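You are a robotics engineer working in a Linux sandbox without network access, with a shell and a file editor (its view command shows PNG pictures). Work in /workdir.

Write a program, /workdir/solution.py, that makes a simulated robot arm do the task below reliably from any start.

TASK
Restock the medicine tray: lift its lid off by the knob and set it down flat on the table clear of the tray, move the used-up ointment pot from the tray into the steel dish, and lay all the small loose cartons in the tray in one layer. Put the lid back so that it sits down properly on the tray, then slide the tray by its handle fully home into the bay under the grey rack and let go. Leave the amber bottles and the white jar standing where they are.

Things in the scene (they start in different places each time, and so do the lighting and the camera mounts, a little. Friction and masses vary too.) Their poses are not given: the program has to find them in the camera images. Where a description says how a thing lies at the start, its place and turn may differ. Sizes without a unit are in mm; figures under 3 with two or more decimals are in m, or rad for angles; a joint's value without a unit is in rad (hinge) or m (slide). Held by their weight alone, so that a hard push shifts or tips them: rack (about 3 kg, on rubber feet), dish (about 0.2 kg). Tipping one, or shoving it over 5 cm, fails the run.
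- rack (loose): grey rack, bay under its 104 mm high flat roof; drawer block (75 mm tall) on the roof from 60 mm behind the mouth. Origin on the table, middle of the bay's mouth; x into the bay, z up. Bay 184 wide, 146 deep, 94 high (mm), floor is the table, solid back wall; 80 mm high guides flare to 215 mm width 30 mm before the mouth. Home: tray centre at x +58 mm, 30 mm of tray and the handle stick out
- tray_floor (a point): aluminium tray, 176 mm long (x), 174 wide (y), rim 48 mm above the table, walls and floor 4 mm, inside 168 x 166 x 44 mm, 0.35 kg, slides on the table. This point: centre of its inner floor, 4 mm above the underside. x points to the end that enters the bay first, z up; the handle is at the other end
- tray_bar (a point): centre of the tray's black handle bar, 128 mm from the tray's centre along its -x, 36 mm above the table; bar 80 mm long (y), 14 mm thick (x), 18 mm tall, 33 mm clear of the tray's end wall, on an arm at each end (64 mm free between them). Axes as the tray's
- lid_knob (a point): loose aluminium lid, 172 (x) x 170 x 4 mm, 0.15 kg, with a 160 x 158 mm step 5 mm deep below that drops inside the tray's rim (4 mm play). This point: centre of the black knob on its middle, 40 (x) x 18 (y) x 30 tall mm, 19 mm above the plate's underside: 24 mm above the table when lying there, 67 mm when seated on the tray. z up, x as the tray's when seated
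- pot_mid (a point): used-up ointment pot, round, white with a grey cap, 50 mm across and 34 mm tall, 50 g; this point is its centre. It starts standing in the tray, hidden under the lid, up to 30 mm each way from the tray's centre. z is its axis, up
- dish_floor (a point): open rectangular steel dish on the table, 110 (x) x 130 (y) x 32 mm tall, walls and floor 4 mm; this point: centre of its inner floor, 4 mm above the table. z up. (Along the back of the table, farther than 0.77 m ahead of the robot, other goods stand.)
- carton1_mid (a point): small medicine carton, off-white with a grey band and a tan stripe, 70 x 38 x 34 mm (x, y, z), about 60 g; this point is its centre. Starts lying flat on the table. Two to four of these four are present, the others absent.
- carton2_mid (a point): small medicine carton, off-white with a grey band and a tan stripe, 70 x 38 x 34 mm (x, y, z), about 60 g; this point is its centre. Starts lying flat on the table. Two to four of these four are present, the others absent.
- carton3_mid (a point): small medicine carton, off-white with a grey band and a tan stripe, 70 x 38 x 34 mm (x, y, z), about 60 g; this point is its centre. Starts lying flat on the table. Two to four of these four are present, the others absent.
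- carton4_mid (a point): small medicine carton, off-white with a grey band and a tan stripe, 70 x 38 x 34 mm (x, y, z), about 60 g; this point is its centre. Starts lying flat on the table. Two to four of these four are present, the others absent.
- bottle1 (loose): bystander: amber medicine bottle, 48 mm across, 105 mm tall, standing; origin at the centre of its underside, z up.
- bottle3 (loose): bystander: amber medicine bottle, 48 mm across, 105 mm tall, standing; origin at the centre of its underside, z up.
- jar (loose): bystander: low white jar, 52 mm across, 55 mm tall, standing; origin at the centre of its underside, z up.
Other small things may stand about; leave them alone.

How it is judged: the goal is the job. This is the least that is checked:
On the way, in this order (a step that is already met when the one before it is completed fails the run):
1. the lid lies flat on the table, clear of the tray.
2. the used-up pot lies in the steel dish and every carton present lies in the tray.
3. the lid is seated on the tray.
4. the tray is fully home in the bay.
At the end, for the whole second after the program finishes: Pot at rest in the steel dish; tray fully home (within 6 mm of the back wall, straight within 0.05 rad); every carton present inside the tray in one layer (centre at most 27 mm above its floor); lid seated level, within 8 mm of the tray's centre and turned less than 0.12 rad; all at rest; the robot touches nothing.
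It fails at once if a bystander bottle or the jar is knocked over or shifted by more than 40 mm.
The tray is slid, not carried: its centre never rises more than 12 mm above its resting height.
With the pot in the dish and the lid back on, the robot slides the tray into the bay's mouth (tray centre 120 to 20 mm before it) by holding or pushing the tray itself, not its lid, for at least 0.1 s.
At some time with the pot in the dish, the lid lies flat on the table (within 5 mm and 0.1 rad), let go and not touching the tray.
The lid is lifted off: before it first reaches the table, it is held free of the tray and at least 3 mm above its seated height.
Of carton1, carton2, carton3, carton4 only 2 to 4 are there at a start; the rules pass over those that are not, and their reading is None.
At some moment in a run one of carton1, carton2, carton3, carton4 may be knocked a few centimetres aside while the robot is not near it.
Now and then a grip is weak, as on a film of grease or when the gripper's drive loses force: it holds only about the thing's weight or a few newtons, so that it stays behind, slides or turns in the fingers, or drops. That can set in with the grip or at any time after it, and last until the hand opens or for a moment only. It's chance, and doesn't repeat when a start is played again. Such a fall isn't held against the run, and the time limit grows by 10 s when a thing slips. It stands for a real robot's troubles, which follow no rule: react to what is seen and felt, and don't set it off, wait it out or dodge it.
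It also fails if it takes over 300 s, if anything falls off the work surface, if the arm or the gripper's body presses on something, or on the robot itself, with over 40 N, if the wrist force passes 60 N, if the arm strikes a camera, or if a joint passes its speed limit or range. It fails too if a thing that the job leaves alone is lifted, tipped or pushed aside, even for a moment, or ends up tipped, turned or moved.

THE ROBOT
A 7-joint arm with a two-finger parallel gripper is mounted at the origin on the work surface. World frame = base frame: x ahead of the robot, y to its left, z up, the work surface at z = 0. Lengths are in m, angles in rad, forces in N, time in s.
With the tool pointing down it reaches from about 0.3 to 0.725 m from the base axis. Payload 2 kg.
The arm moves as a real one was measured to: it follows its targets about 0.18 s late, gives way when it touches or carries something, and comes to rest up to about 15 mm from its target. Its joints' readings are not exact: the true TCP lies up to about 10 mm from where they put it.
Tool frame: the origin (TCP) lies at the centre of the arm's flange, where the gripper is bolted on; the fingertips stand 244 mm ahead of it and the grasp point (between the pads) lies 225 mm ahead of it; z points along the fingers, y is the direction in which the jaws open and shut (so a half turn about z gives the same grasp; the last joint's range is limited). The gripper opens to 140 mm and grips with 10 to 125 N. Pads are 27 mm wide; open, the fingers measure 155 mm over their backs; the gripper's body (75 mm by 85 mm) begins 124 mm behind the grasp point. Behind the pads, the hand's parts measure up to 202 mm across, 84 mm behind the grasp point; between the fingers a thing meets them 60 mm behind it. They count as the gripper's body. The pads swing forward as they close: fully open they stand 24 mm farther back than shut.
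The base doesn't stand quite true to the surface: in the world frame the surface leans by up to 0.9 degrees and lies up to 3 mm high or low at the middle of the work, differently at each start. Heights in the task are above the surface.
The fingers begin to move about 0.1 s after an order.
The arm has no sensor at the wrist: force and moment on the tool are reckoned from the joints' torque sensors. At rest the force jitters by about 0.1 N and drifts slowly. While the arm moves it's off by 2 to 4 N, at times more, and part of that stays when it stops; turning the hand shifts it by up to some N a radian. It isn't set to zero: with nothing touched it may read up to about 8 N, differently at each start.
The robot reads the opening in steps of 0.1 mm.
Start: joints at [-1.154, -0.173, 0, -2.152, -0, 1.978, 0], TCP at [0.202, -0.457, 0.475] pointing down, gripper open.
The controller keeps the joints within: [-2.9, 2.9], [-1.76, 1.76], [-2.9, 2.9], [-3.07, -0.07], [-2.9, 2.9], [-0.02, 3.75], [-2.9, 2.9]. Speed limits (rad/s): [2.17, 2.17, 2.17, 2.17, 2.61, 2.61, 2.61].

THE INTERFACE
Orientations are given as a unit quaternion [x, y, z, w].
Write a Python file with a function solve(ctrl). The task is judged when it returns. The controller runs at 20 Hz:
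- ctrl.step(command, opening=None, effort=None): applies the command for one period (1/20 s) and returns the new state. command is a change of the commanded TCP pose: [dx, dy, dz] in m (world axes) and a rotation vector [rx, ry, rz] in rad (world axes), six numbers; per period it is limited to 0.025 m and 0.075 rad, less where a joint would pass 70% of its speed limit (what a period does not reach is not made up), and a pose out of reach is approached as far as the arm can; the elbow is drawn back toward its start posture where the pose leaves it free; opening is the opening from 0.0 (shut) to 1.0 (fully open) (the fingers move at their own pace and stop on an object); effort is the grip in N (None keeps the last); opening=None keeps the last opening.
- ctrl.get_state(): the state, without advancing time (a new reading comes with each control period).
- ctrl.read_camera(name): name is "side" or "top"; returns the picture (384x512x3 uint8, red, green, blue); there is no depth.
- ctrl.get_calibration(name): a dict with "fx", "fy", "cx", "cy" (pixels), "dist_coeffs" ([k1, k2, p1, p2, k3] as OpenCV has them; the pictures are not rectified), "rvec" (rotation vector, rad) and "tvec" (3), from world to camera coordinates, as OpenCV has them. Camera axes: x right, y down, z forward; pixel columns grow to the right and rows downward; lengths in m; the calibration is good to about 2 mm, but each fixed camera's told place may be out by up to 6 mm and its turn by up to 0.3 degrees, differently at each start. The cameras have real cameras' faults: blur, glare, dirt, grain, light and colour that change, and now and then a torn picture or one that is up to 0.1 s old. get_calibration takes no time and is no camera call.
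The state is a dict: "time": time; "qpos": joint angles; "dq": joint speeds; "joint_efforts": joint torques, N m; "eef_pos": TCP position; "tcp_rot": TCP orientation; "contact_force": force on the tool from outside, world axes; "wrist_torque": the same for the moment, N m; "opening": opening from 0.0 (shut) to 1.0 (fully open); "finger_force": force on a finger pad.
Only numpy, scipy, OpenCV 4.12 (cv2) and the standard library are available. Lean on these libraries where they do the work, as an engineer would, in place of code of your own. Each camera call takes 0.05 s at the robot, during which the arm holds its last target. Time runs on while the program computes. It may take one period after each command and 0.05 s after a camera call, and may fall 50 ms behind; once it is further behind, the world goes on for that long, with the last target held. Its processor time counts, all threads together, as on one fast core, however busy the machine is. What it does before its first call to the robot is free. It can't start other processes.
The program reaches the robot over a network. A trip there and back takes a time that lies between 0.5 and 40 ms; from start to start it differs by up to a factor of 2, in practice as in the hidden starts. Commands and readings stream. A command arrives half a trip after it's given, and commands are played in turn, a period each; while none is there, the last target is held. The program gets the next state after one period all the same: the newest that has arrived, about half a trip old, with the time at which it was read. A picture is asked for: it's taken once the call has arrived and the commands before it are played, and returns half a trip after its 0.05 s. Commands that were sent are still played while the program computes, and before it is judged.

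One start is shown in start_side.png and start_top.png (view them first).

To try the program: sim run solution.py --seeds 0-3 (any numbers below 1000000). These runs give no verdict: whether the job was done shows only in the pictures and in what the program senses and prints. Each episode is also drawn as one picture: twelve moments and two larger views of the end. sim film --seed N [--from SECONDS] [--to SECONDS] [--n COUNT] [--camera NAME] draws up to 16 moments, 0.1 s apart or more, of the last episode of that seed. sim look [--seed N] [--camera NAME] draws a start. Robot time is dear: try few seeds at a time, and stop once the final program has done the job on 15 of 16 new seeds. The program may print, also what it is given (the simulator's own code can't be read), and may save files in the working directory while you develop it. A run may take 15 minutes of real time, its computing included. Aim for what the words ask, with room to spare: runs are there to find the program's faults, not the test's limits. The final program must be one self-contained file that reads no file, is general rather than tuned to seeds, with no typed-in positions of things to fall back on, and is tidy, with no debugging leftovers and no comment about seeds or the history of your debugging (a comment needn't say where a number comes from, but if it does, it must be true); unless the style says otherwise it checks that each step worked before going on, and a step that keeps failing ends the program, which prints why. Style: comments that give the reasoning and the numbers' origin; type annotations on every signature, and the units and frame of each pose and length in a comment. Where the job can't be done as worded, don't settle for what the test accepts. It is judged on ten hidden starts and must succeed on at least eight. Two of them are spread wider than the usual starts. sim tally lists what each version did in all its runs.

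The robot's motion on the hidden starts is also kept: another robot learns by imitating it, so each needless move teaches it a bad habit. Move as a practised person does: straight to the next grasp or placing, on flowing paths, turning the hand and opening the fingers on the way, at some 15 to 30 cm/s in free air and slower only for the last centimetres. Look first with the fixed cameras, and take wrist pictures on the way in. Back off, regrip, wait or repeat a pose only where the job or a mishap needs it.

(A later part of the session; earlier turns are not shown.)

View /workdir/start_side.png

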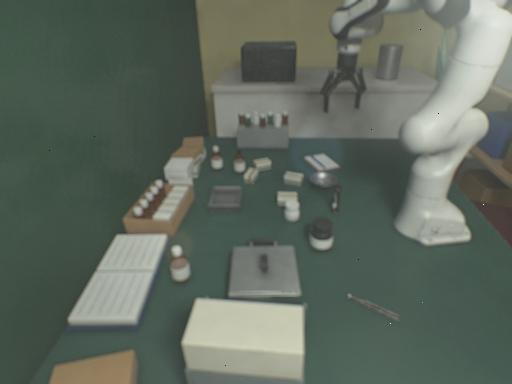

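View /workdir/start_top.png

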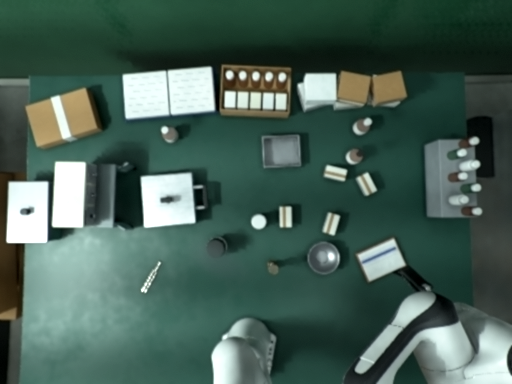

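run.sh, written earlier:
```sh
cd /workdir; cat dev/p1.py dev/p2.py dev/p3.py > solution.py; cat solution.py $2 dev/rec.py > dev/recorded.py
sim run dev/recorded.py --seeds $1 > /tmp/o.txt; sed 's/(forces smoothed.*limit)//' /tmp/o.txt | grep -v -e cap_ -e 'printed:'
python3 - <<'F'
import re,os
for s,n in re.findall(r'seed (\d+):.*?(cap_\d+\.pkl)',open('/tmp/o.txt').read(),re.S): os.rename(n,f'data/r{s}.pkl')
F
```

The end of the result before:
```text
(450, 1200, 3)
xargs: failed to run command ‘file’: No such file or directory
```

```bash
cd /workdir/dev; python3 - <<'E'
import os; from fr import *; os.chdir('..')
rows=[]
for s,ts in ((201,(0,50.5,53.6,62.1)),(202,(0,48.4,51.6,54))):
    rows.append(np.hstack([cv2.resize(frame(s,t,'side')[250:360,230:370],None,fx=3,fy=3,interpolation=cv2.INTER_CUBIC) for t in ts]))
    rows.append(np.hstack([cv2.resize(frame(s,t,'top')[170:280,130:270],None,fx=3,fy=3,interpolation=cv2.INTER_CUBIC) for t in ts]))
cv2.imwrite('/tmp/m0.png',np.vstack(rows))
E
```

View /tmp/m0.png

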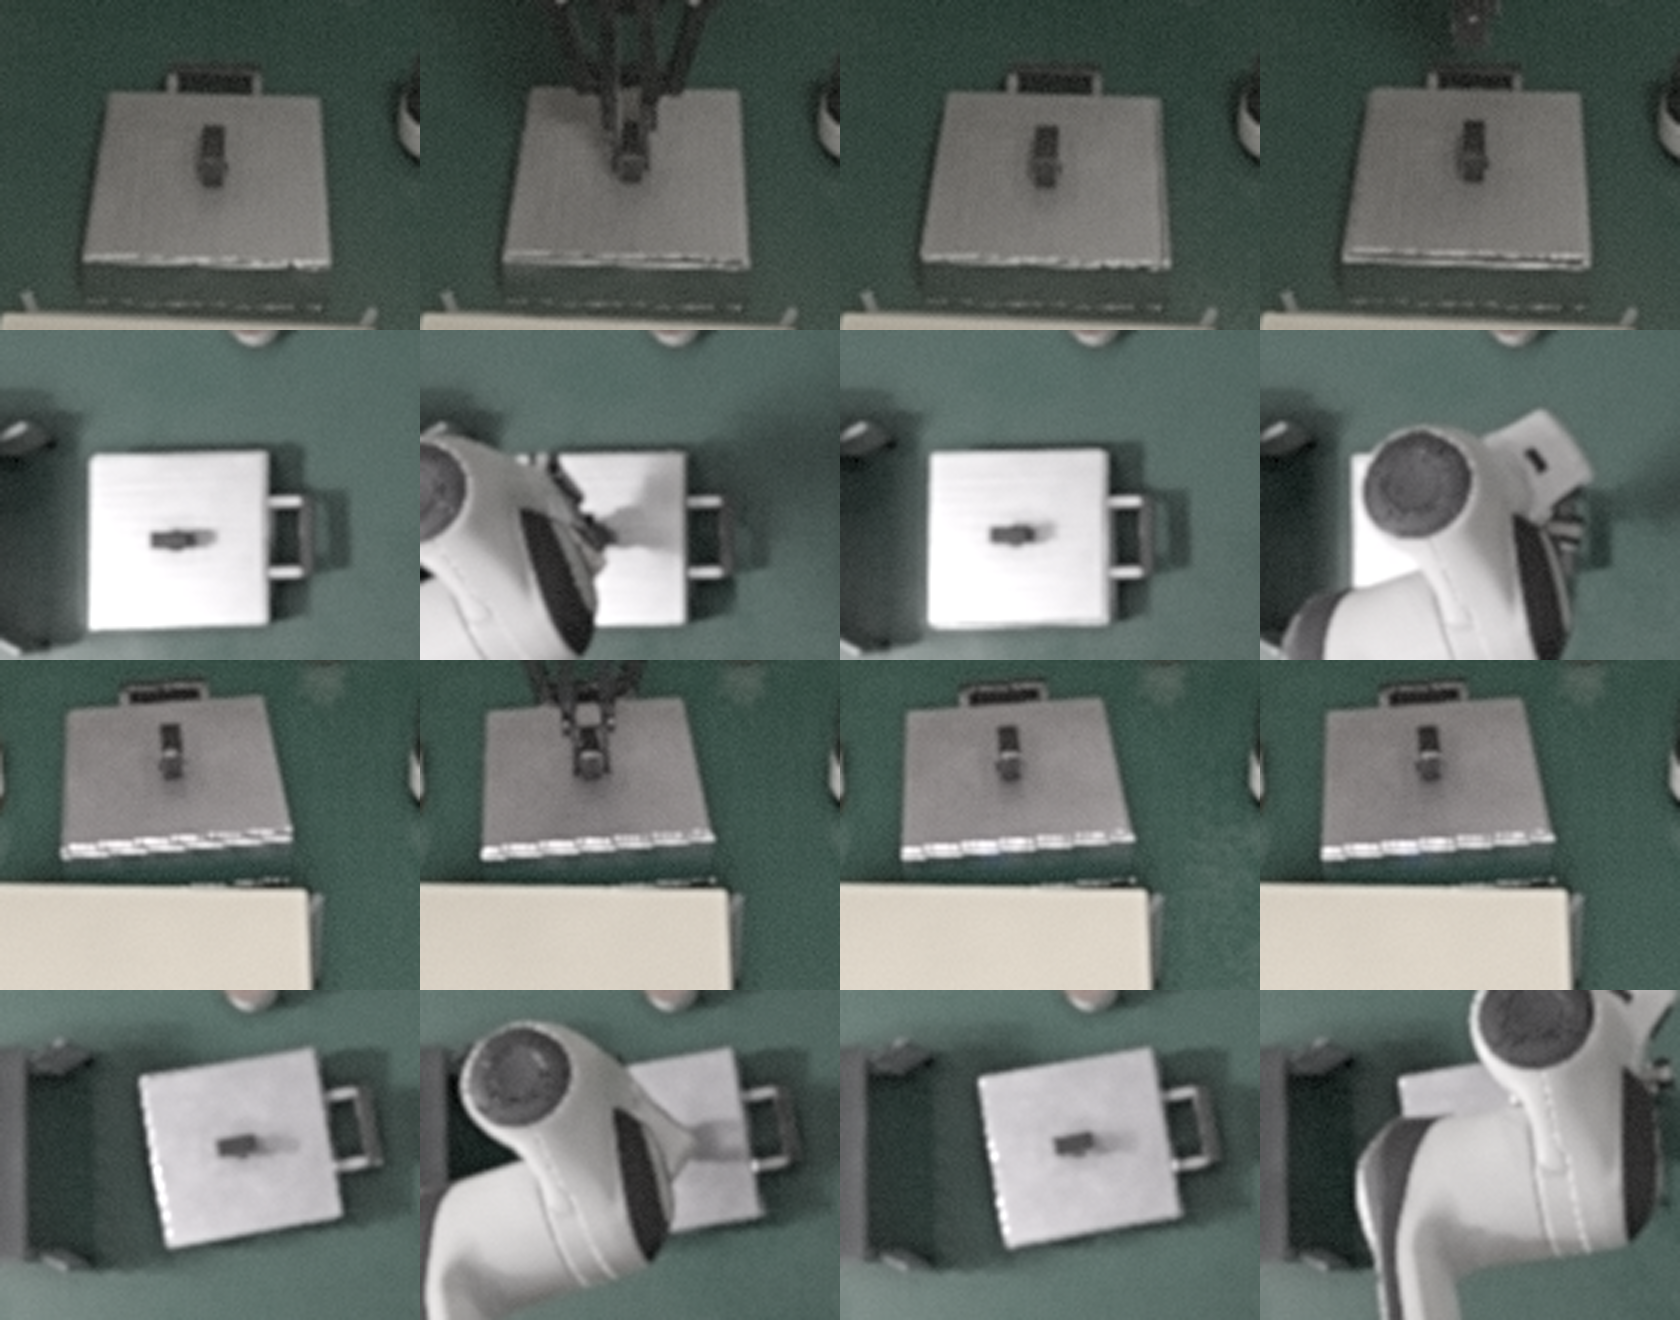

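```bash
cd /workdir; mkdir -p keep; cp pics/film_113_20*.png keep/; cd dev; python3 - <<'E'
import os; from fr import *; os.chdir('..')
def avg(s,ts,cam): return np.mean([frame(s,t,cam) for t in ts],0)
ims=[cv2.resize(np.clip(avg(201,ts,'side')[265:355,245:350]*1.6,0,255).astype('u1'),None,fx=6,fy=6,interpolation=cv2.INTER_CUBIC) for ts in ((0,.5,1),(53,53.6,54),(62.1,62.3,62.5))]
o=np.hstack(ims); o[::60,::4]=(0,0,255); cv2.imwrite('/tmp/m0.png',o)
E
cd ..; bash dev/run.sh 201-202; python3 - <<'E'
import pickle
for s in (201,202): print('\n'.join(pickle.load(open(f'data/r{s}.pkl','rb'))['ev']),'\n')
E
cat dev/ts.py
```

View /tmp/m0.png

```text
seed 201: ran (59.13 s, 0.38 s of it while the program computed)
  peaks : {'wrist_N': 9.37, 'joint_speed': 0.46}
    done: the tray is restocked and home
    e! 1/2.2 | H! 3/-0.1 | e 1/0.4 | H! 1/-2.9 | e 1/0.8 | H! 1/1.9 | e 1/0.7 | H! 0/0.5 | e 2/1.9 | H! 1/-0.1 | e! 1/-1.6 | H! 3/0.4 | e 1/1.2
    end [0.5 0.2] -0.003 eye [ 1.  7. -5.  1. -1.  4. -3. -5. -6.] weak [5]
seed 202: ran (56.88 s, 0.38 s of it while the program computed)
  peaks : {'wrist_N': 8.33, 'joint_speed': 0.53}
    done: the tray is restocked and home
    e! 0/0.4 | H! 2/0.4 | e 1/0.5 | H! 2/-2.7 | e 0/2.1 | H! 0/-1.9 | e 1/2.1 | H! 0/0.2 | e 1/1.5 | H! 0/-0.3 | e! 2/0.7 | H! 2/-1.2 | e 0/1.4
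    end [-1.1 -0.4] -0.003 eye [ 3.  2. -6.  2. -0.  6. -3.  3. -2.] weak []
seed 201 drawn, picture: /workdir/pics/film_115_201.png
seed 202 drawn, picture: /workdir/pics/film_115_202.png
2 run
5.1 learn [0. 0. 1.] surprise -2.2 sd 7.0
5.7 learn [ 1.  -0.5  0. ] surprise 0.6 sd 7.2
5.7 learn [ 1.  -0.5  0. ] surprise 0.5 sd 2.3
9.7 learn [-0.   0.4  0. ] surprise 2.2 sd 7.4
9.7 learn [ 1. -0.  0.] surprise 1.0 sd 4.4
16.7 learn [0. 0. 0.] surprise 2.9 sd 7.1
22.8 learn [ 0.  -0.9  0. ] surprise 0.5 sd 4.4
24.3 learn [0. 0. 0.] surprise -1.9 sd 6.8
32.7 learn [ 0.  -0.9  0. ] surprise 0.2 sd 2.9
34.2 learn [0. 0. 0.] surprise -0.6 sd 6.7
38.7 learn [-0.   0.9  0. ] surprise -0.0 sd 2.7
41.9 learn [0.6 0.  0. ] surprise 1.3 sd 3.7
43.6 learn [0. 0. 0.] surprise -0.1 sd 5.8
46.9 learn [0. 0. 1.] surprise 1.6 sd 3.2 

4.9 learn [0. 0. 1.] surprise -0.4 sd 6.6
5.5 learn [ 1.  -0.2  0. ] surprise 1.4 sd 7.1
5.5 learn [ 1.  -0.2  0. ] surprise 0.7 sd 2.3
9.3 learn [0. 0. 0.] surprise -0.5 sd 6.8
9.3 learn [ 0.6 -0.1  0. ] surprise -2.1 sd 5.1
9.3 learn [ 0.6 -0.   0. ] surprise 0.4 sd 2.9
16.1 learn [0. 0. 0.] surprise 2.7 sd 6.1
22.2 learn [ 0. -1.  0.] surprise -3.8 sd 4.3
23.9 learn [0. 0. 0.] surprise 1.7 sd 7.0
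28.4 learn [-0.2  1.   0. ] surprise -2.9 sd 3.3
31.6 learn [-0.  -0.8  0. ] surprise 2.4 sd 2.6
33.2 learn [0. 0. 0.] surprise -0.3 sd 6.8
39.4 learn [ 0.9 -1.1  0. ] surprise -0.7 sd 3.0
40.9 learn [0. 0. 0.] surprise -0.0 sd 5.4
44.4 learn [0. 0. 1.] surprise -0.7 sd 3.1
45.0 learn [-0.2  1.   0. ] surprise -1.1 sd 2.4 

import pickle,sys,glob; sys.path.insert(0,'dev')
from p1 import *
ims=[]
for s in sys.argv[1:]:
    d=pickle.load(open(f'data/r{s}.pkl','rb')); P=d['pics']; C={n:Camera(d['cal'][n]) for n in d['cal']}; V=lambda p:View(C[p['name']],[p['rgb']],p['balls']); t0=P[2]['tray']; align_side_camera(V(P[1]),t0)
    for i,p in enumerate(P):
      if i>8 and abs(p['pose'][2]+p['off'][2]-.06)<.012 and p['name']=='top' and not p['hold'] and p['state']['opening']<.27:
        T=p['tray']; q=P[i+1] if P[i+1]['name']=='side' else P[i-1]
        print(s,round(p['state']['time']),'gap %.2f (%.2f) over %.1f (%.1f)'%(lid_gap(V(p),T),lid_gap(V(P[0]),t0),lid_overhang(V(q),T),lid_overhang(V(P[1]),t0)),d['low'][-2])
        cc=C['top'].project([to_world(T,(-.06,0,.05))])[0]; ims.append(cv2.putText(cv2.resize(cv2.getRectSubPix(p['rgb'][...,::-1].copy(),(44,64),tuple(cc)),None,fx=3,fy=3,interpolation=cv2.INTER_CUBIC),s,(0,12),0,.5,(0,0,255)))
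    if s=='107':
      for t in (43,52):
        p=next(p for p in P if p['state']['time']>t); T=p['tray']; lid=V(p).fit(T,LID_SEATED_EDGES).pose;H=lambda t:np.append(to_world(t,(-.113,0)),t[2])
        print(to_local(T,lid)*1e3,to_local(T,find_lid(V(p),Grid.about(T,.24,.008),.052).pose)*1e3,'knob',(to_local(T,follow_patch(V(P[0]),V(p),t0,lid,(.07,.05,.067)))*1e3).round(1),(to_local(H(T),follow_patch(V(P[0]),V(p),H(t0),H(T),(.04,.11,.041)))*1e3).round(1))
while len(ims)%11: ims.append(ims[0]*0)
cv2.imwrite('/tmp/m1.png',np.vstack([np.hstack(ims[i:i+11]) for i in range(0,len(ims),11)]))
```

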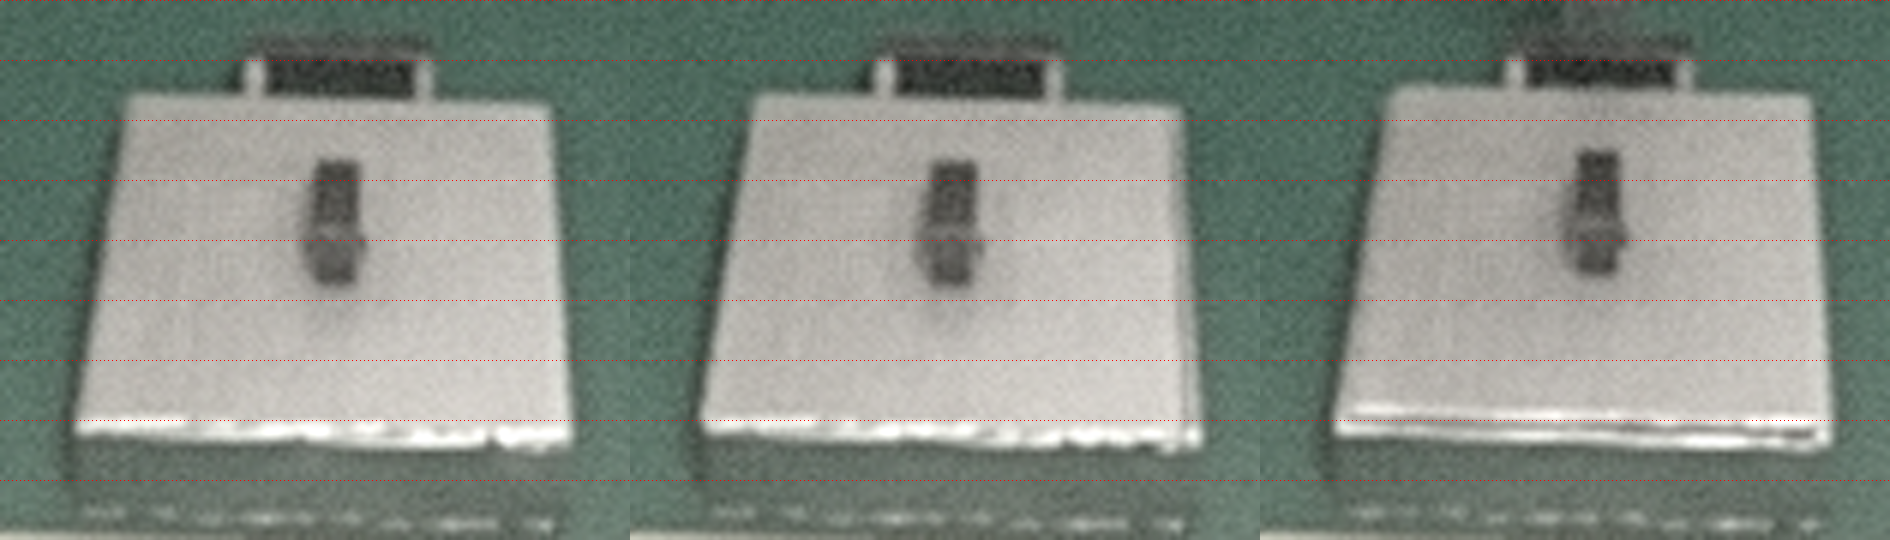

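```bash
cd /workdir; sim run solution.py --seeds 204-209 | grep -v -e printed: -e drawn | sed 's/(forces smoothed.*limit)//'
cat > dev/fa.py <<'E'
import sys
from fr import *
rows=[]
for a in sys.argv[1:]:
    s,T,*r=a.split(':'); T=float(T); tf=float(r[0]) if r else T-12.7
    z=lambda i,k: cv2.resize(i,None,fx=k,fy=k,interpolation=cv2.INTER_CUBIC)
    o=np.hstack([frame(s,0,'top')[120:360,20:500],frame(s,tf,'top')[120:360,110:290],z(frame(s,0,'side')[260:356,240:360],2.5),z(frame(s,T-6,'side')[260:356,240:360],2.5),frame(s,T-.05,'top')[120:360,20:500]])
    rows.append(cv2.putText(o,s,(3,230),0,.7,(0,255,255),2))
cv2.imwrite('/tmp/m1.png',np.vstack(rows))
E
```

```text
seed 204: ran (73.06 s, 0.45 s of it while the program computed)
  peaks : {'wrist_N': 11.89, 'joint_speed': 0.58}
    19.4 s, moving a carton: it slipped out of the fingers
    done: the tray is restocked and home
seed 205: ran (59.22 s, 0.36 s of it while the program computed)
  peaks : {'wrist_N': 9.18, 'joint_speed': 0.45}
    39.2 s, putting the lid back: the lid may not have sat down
    46.8 s, putting the lid back: it slipped out of the fingers
    done: the tray is restocked and home
seed 206: ran (69.39 s, 0.49 s of it while the program computed)
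  peaks : {'wrist_N': 9.91, 'joint_speed': 0.53}
    done: the tray is restocked and home
seed 207: ran (68.05 s, 0.45 s of it while the program computed)
  peaks : {'wrist_N': 10.71, 'joint_speed': 0.45}
    done: the tray is restocked and home
seed 208: ran (47.33 s, 0.35 s of it while the program computed)
  peaks : {'wrist_N': 8.51, 'joint_speed': 0.5}
    done: the tray is restocked and home
seed 209: ran (49.03 s, 0.44 s of it while the program computed)
  peaks : {'wrist_N': 9.82, 'joint_speed': 0.44}
    done: the tray is restocked and home
6 run
```

```bash
cd /workdir; python3 dev/fa.py 200:48.62 203:49.37 204:73.06 205:59.22:33.5 206:69.39 207:68.05 208:47.33 209:49.03; sim tally | tail -3
```

View /tmp/m1.png

```text
version 13, dev/recorded.py: 1 runs, on seeds 17; peak wrist force 13 N, highest fall 1 mm, largest shift of a thing to be left alone 0 mm
version 14, solution.py as it stands: 10 runs, on seeds 200-209; peak wrist force 12 N, highest fall 24 mm, largest shift of a thing to be left alone 0 mm
version 15, dev/recorded.py: 2 runs, on seeds 201-202; peak wrist force 9 N, highest fall 0 mm, largest shift of a thing to be left alone 0 mm
```

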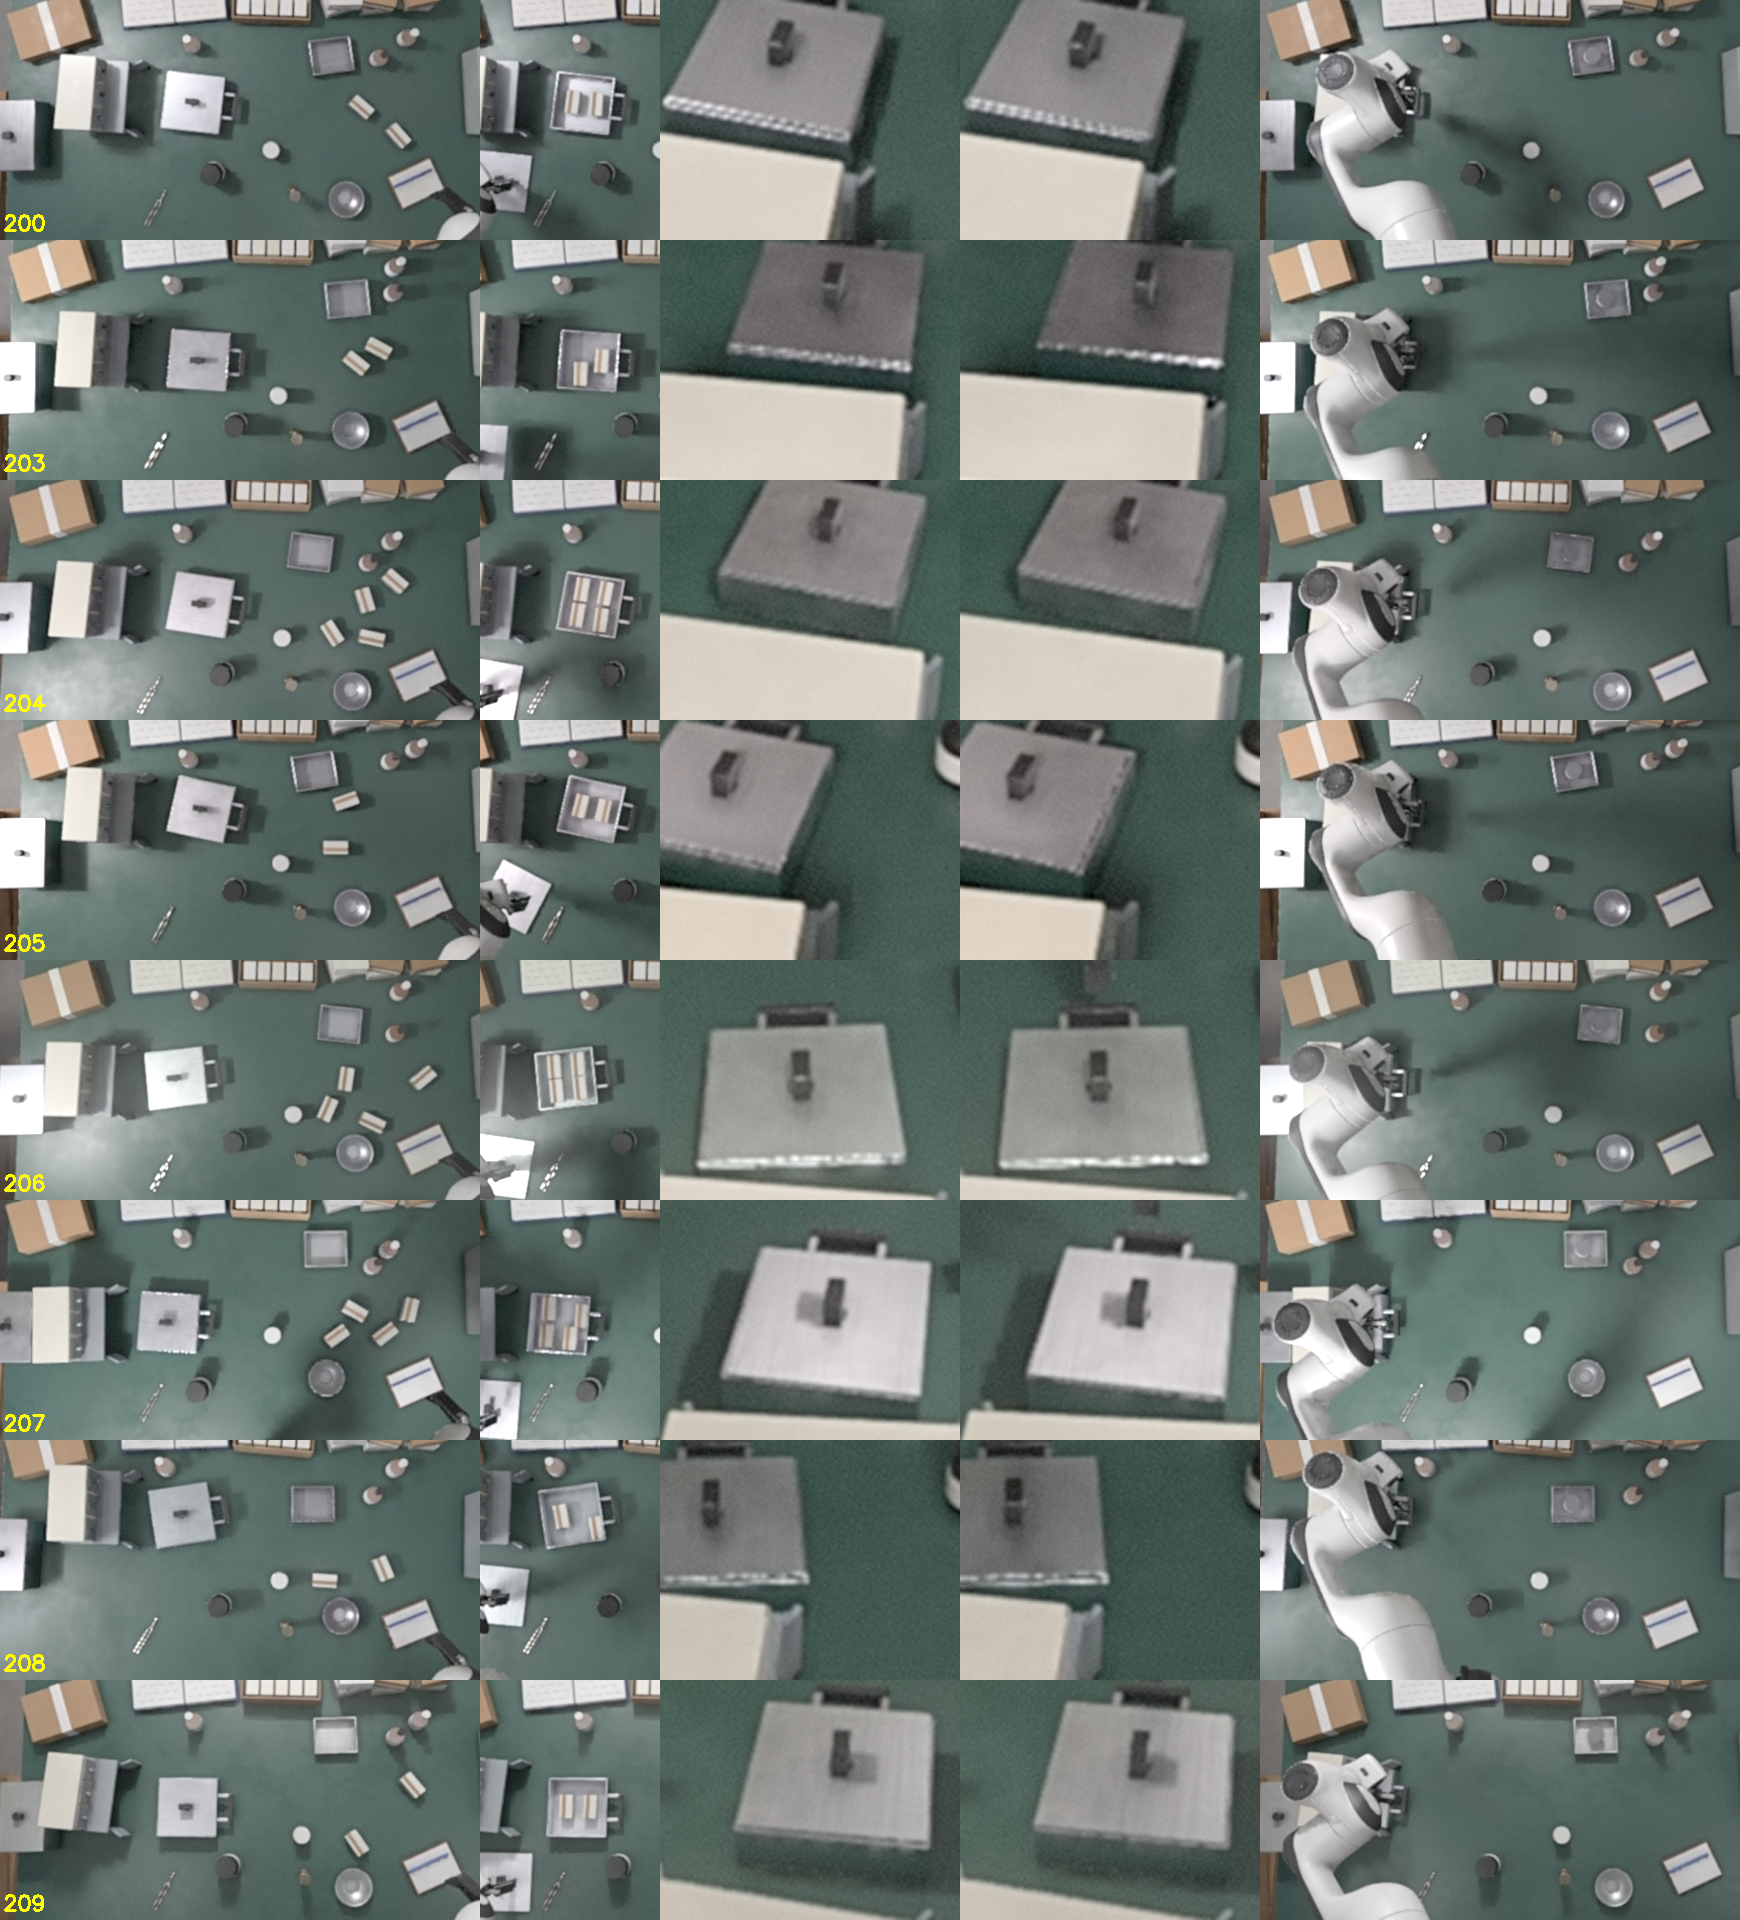

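```bash
cd /workdir/dev; python3 - <<'E'
import os; from fr import *; os.chdir('..')
def avg(s,ts,cam): return np.mean([frame(s,t,cam) for t in ts],0)
z=lambda i,g=1: cv2.resize(np.clip(i*g,0,255).astype('u1'),None,fx=5,fy=5,interpolation=cv2.INTER_CUBIC)
r1=np.hstack([z(avg(203,ts,'side')[240:330,260:370],1.6) for ts in ((0,.5),(43.2,43.5))]+[z(avg(207,(55,55.4),'top')[195:285,130:240],1.2)])
r2=np.hstack([z(avg(205,ts,'side')[245:335,210:320],1.5) for ts in ((0,.5),(49.5,50))]+[z(avg(205,(49.4,49.8),'top')[165:255,170:280])])
o=np.vstack([r1,r2]); o[::50,::4]=(0,0,255)
e=cv2.imread('keep/film_113_202.png')[675:]; o=np.vstack([o,np.hstack([e,cv2.resize(cv2.imread('keep/film_113_202.png')[450:675,40:265],None,fx=2,fy=2)])])
cv2.imwrite('/tmp/m0.png',o)
E
```

View /tmp/m0.png

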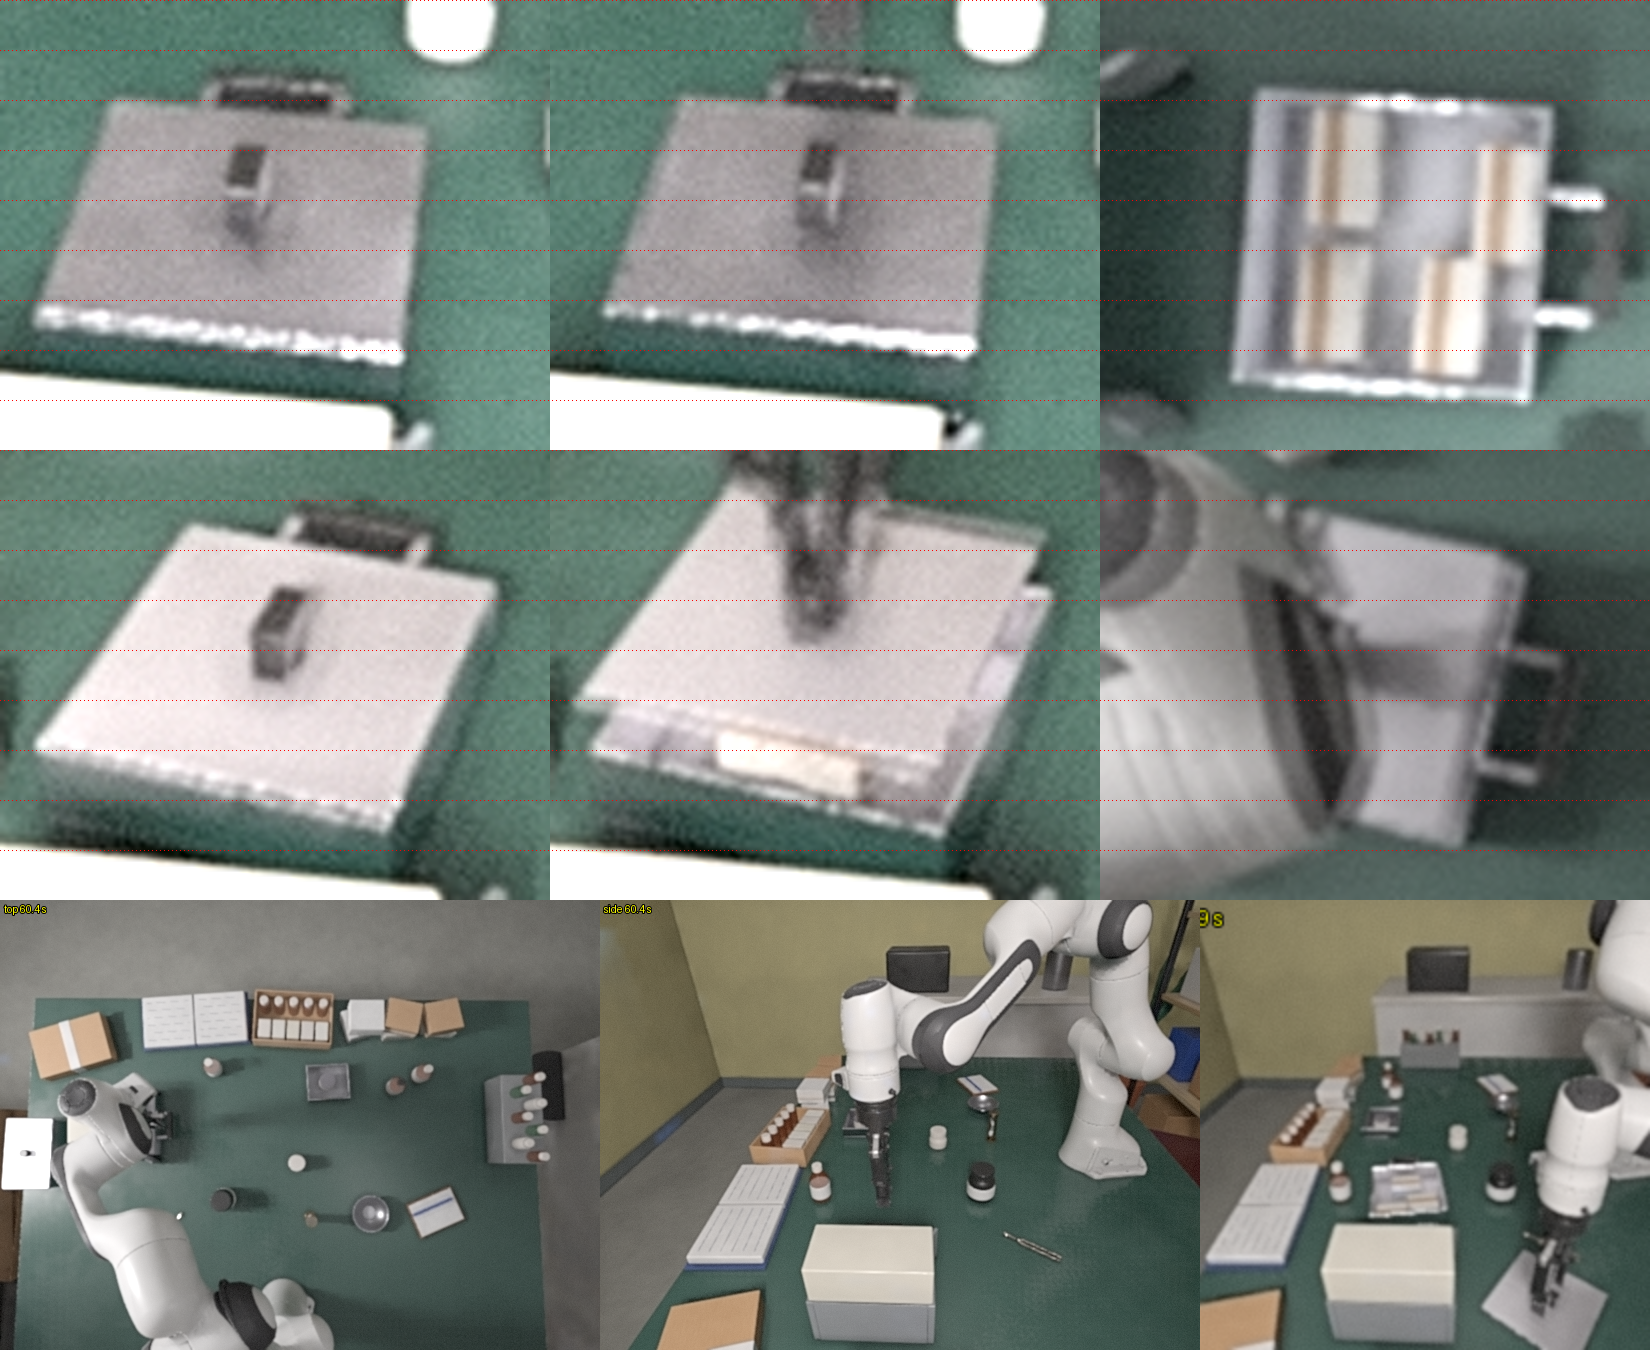

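```bash
cd /workdir/dev; python3 - <<'E'
import os; from fr import *; os.chdir('..')
def avg(s,ts,cam): return np.mean([frame(s,t,cam) for t in ts],0)
z=lambda i,g=1: cv2.resize(np.clip(i*g,0,255).astype('u1'),None,fx=5,fy=5,interpolation=cv2.INTER_CUBIC)
o=np.hstack([z(avg(205,ts,'side')[245:335,210:320],1.3) for ts in ((0,.5),(41.8,42.2),(52.9,53.2))]); o[::50,::4]=(0,0,255)
cv2.imwrite('/tmp/m0.png',o)
E
cd ..; sim run solution.py --seeds 210-215 | grep -v -e printed: -e drawn | sed 's/(forces smoothed.*limit)//'
```

View /tmp/m0.png

```text
seed 210: ran (65.85 s, 0.38 s of it while the program computed)
  peaks : {'wrist_N': 11.5, 'joint_speed': 0.49}
    done: the tray is restocked and home
seed 211: ran (57.38 s, 0.31 s of it while the program computed)
  peaks : {'wrist_N': 9.49, 'joint_speed': 0.44}
    done: the tray is restocked and home
seed 212: ran (68.85 s, 0.41 s of it while the program computed)
  peaks : {'wrist_N': 11.95, 'joint_speed': 0.56}
    41.1 s, putting the lid back: the lid may not have sat down
    56.3 s, sliding the tray home: the back wall was not felt, 133 mm from home
    done: the tray is restocked and home
seed 213: ran (92.63 s, 0.42 s of it while the program computed)
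  peaks : {'wrist_N': 12.83, 'joint_speed': 0.57}
    54.2 s, moving a carton: it would not go into the tray and was put back
    81.3 s, putting the lid back: the lid may not have sat down
    done: the tray is restocked and home
seed 214: ran (65.58 s, 0.37 s of it while the program computed)
  peaks : {'wrist_N': 9.13, 'joint_speed': 0.56}
    done: the tray is restocked and home
seed 215: ran (59.64 s, 0.34 s of it while the program computed)
  peaks : {'wrist_N': 10.1, 'joint_speed': 0.44}
    done: the tray is restocked and home
6 run
```

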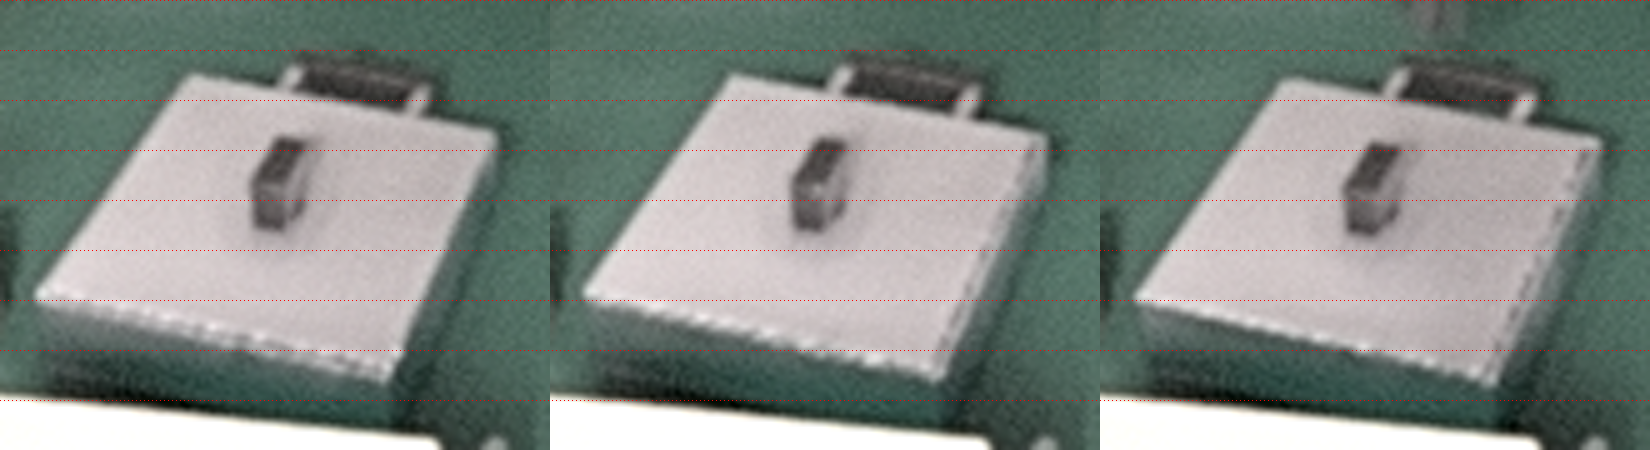

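```bash
cd /workdir; sed -i 's/260:356,240:360/250:346,230:370/g' dev/fa.py; python3 dev/fa.py 210:65.85 211:57.38 212:68.85:35.5 213:92.63:75.5 214:65.58 215:59.64; sim tally | tail -2; cd dev; python3 - <<'E'
import os; from fr import *; os.chdir('..')
def c(s,t,cam,y,x,h,w,k): return cv2.putText(cv2.resize(frame(s,t,cam)[y:y+h,x:x+w],None,fx=k,fy=k,interpolation=cv2.INTER_CUBIC),f'{s} {t}',(3,16),0,.6,(0,255,255),2)
R=[np.hstack([c(212,t,'side',240,210,140,180,2) for t in ts]) for ts in ((0,43.8,52.3,55.6,56.2),(56.5,60,65.2,65.6,68.8))]
R+=[np.hstack([c(212,t,'top',150,60,140,180,2) for t in (0,43.8,56.3,60,68.8)])]
R+=[np.hstack([c(213,t,'side',215,210,140,180,2) for t in ts]) for ts in ((26,35,39.5,42.5,46),(48.5,53,62,66,75))]
cv2.imwrite('/tmp/m0.png',np.vstack(R))
E
```

View /tmp/m1.png

View /tmp/m0.png

```text
version 14, solution.py as it stands: 16 runs, on seeds 200-215; peak wrist force 13 N, highest fall 24 mm, largest shift of a thing to be left alone 0 mm
version 15, dev/recorded.py: 2 runs, on seeds 201-202; peak wrist force 9 N, highest fall 0 mm, largest shift of a thing to be left alone 0 mm
```

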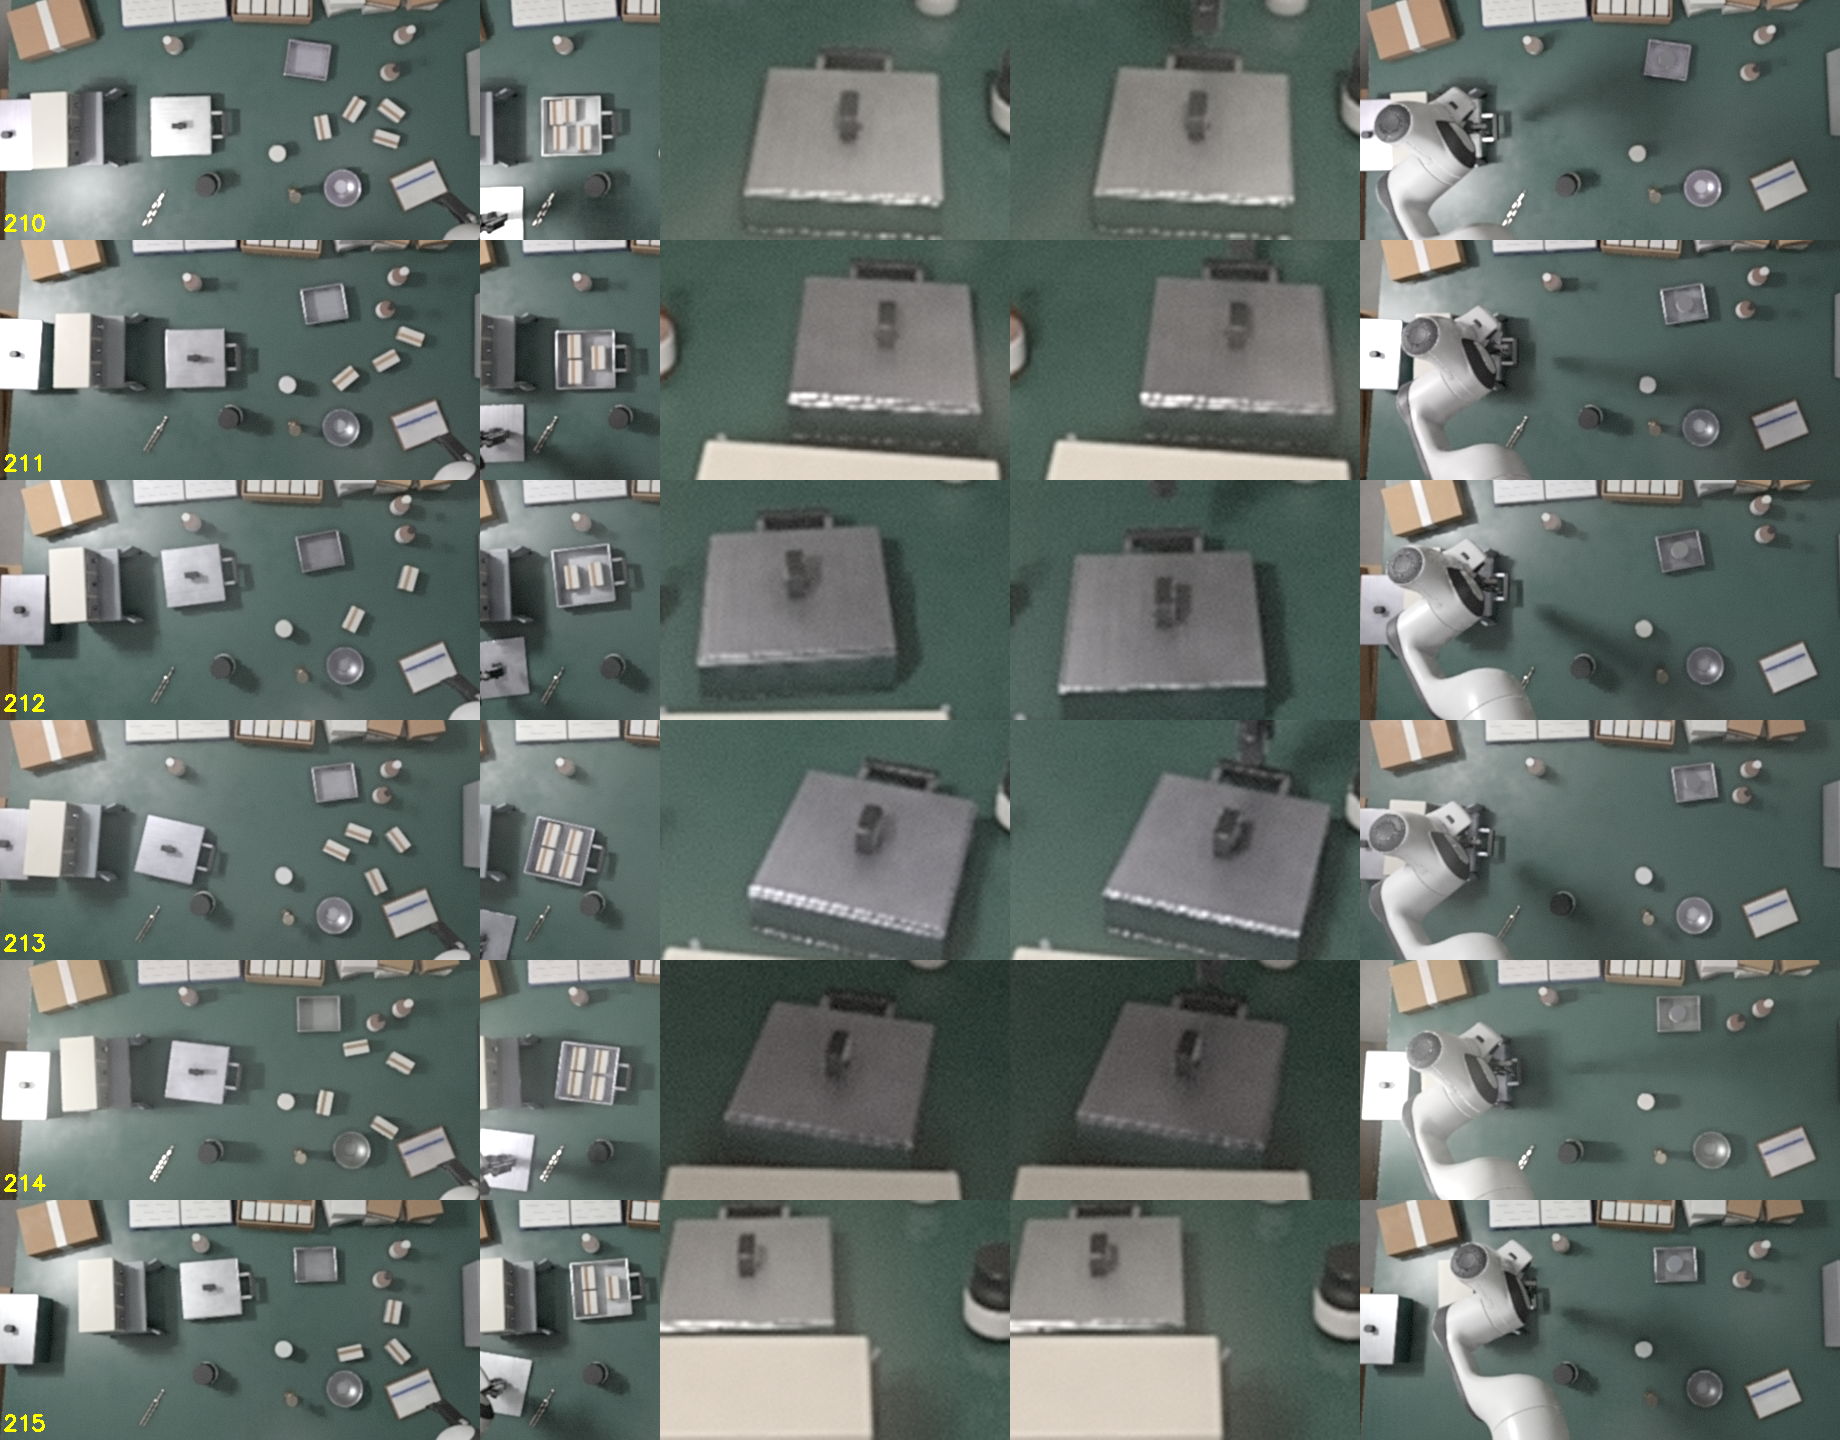

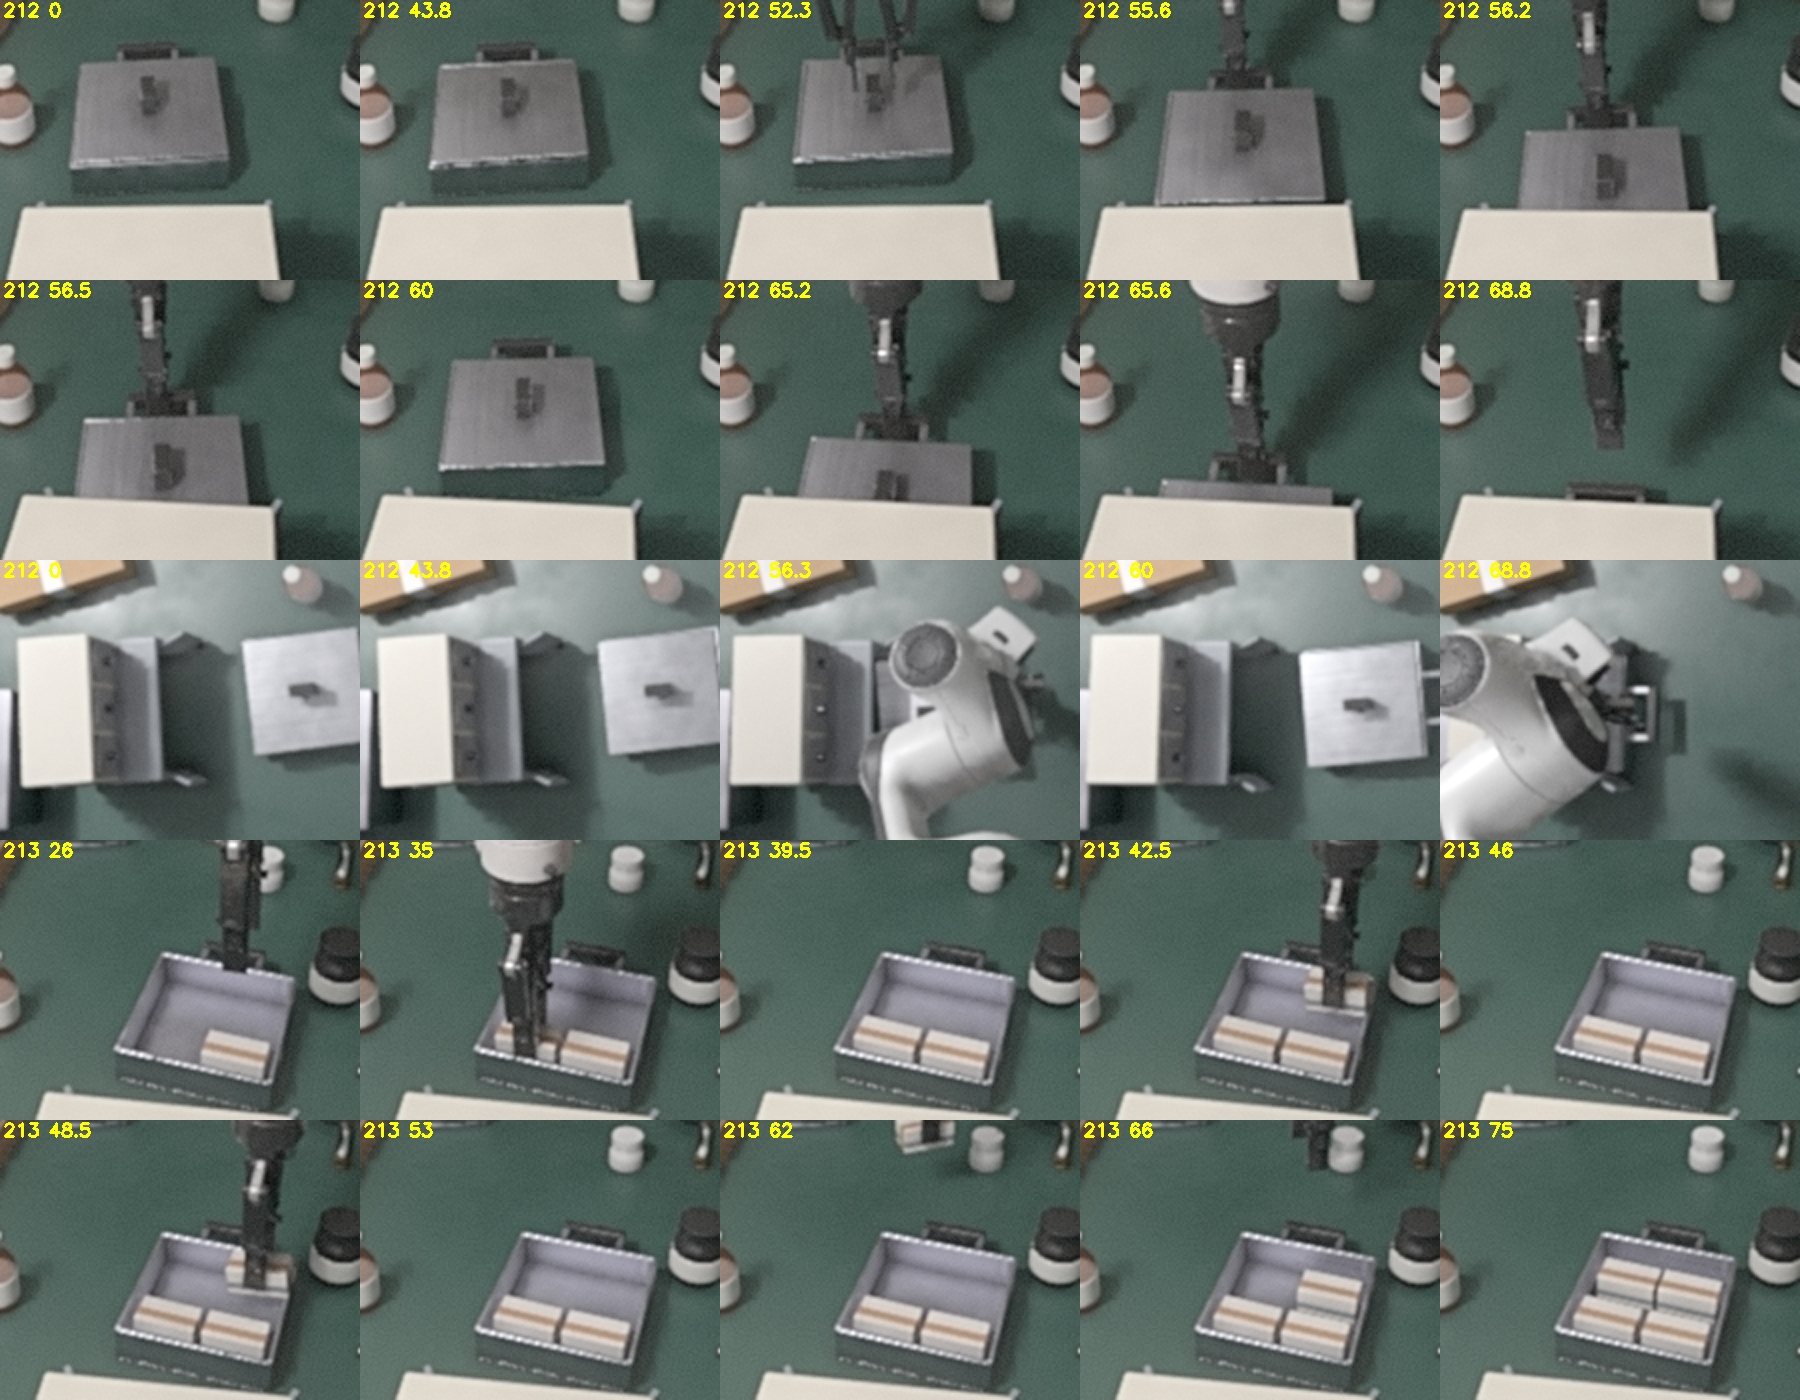

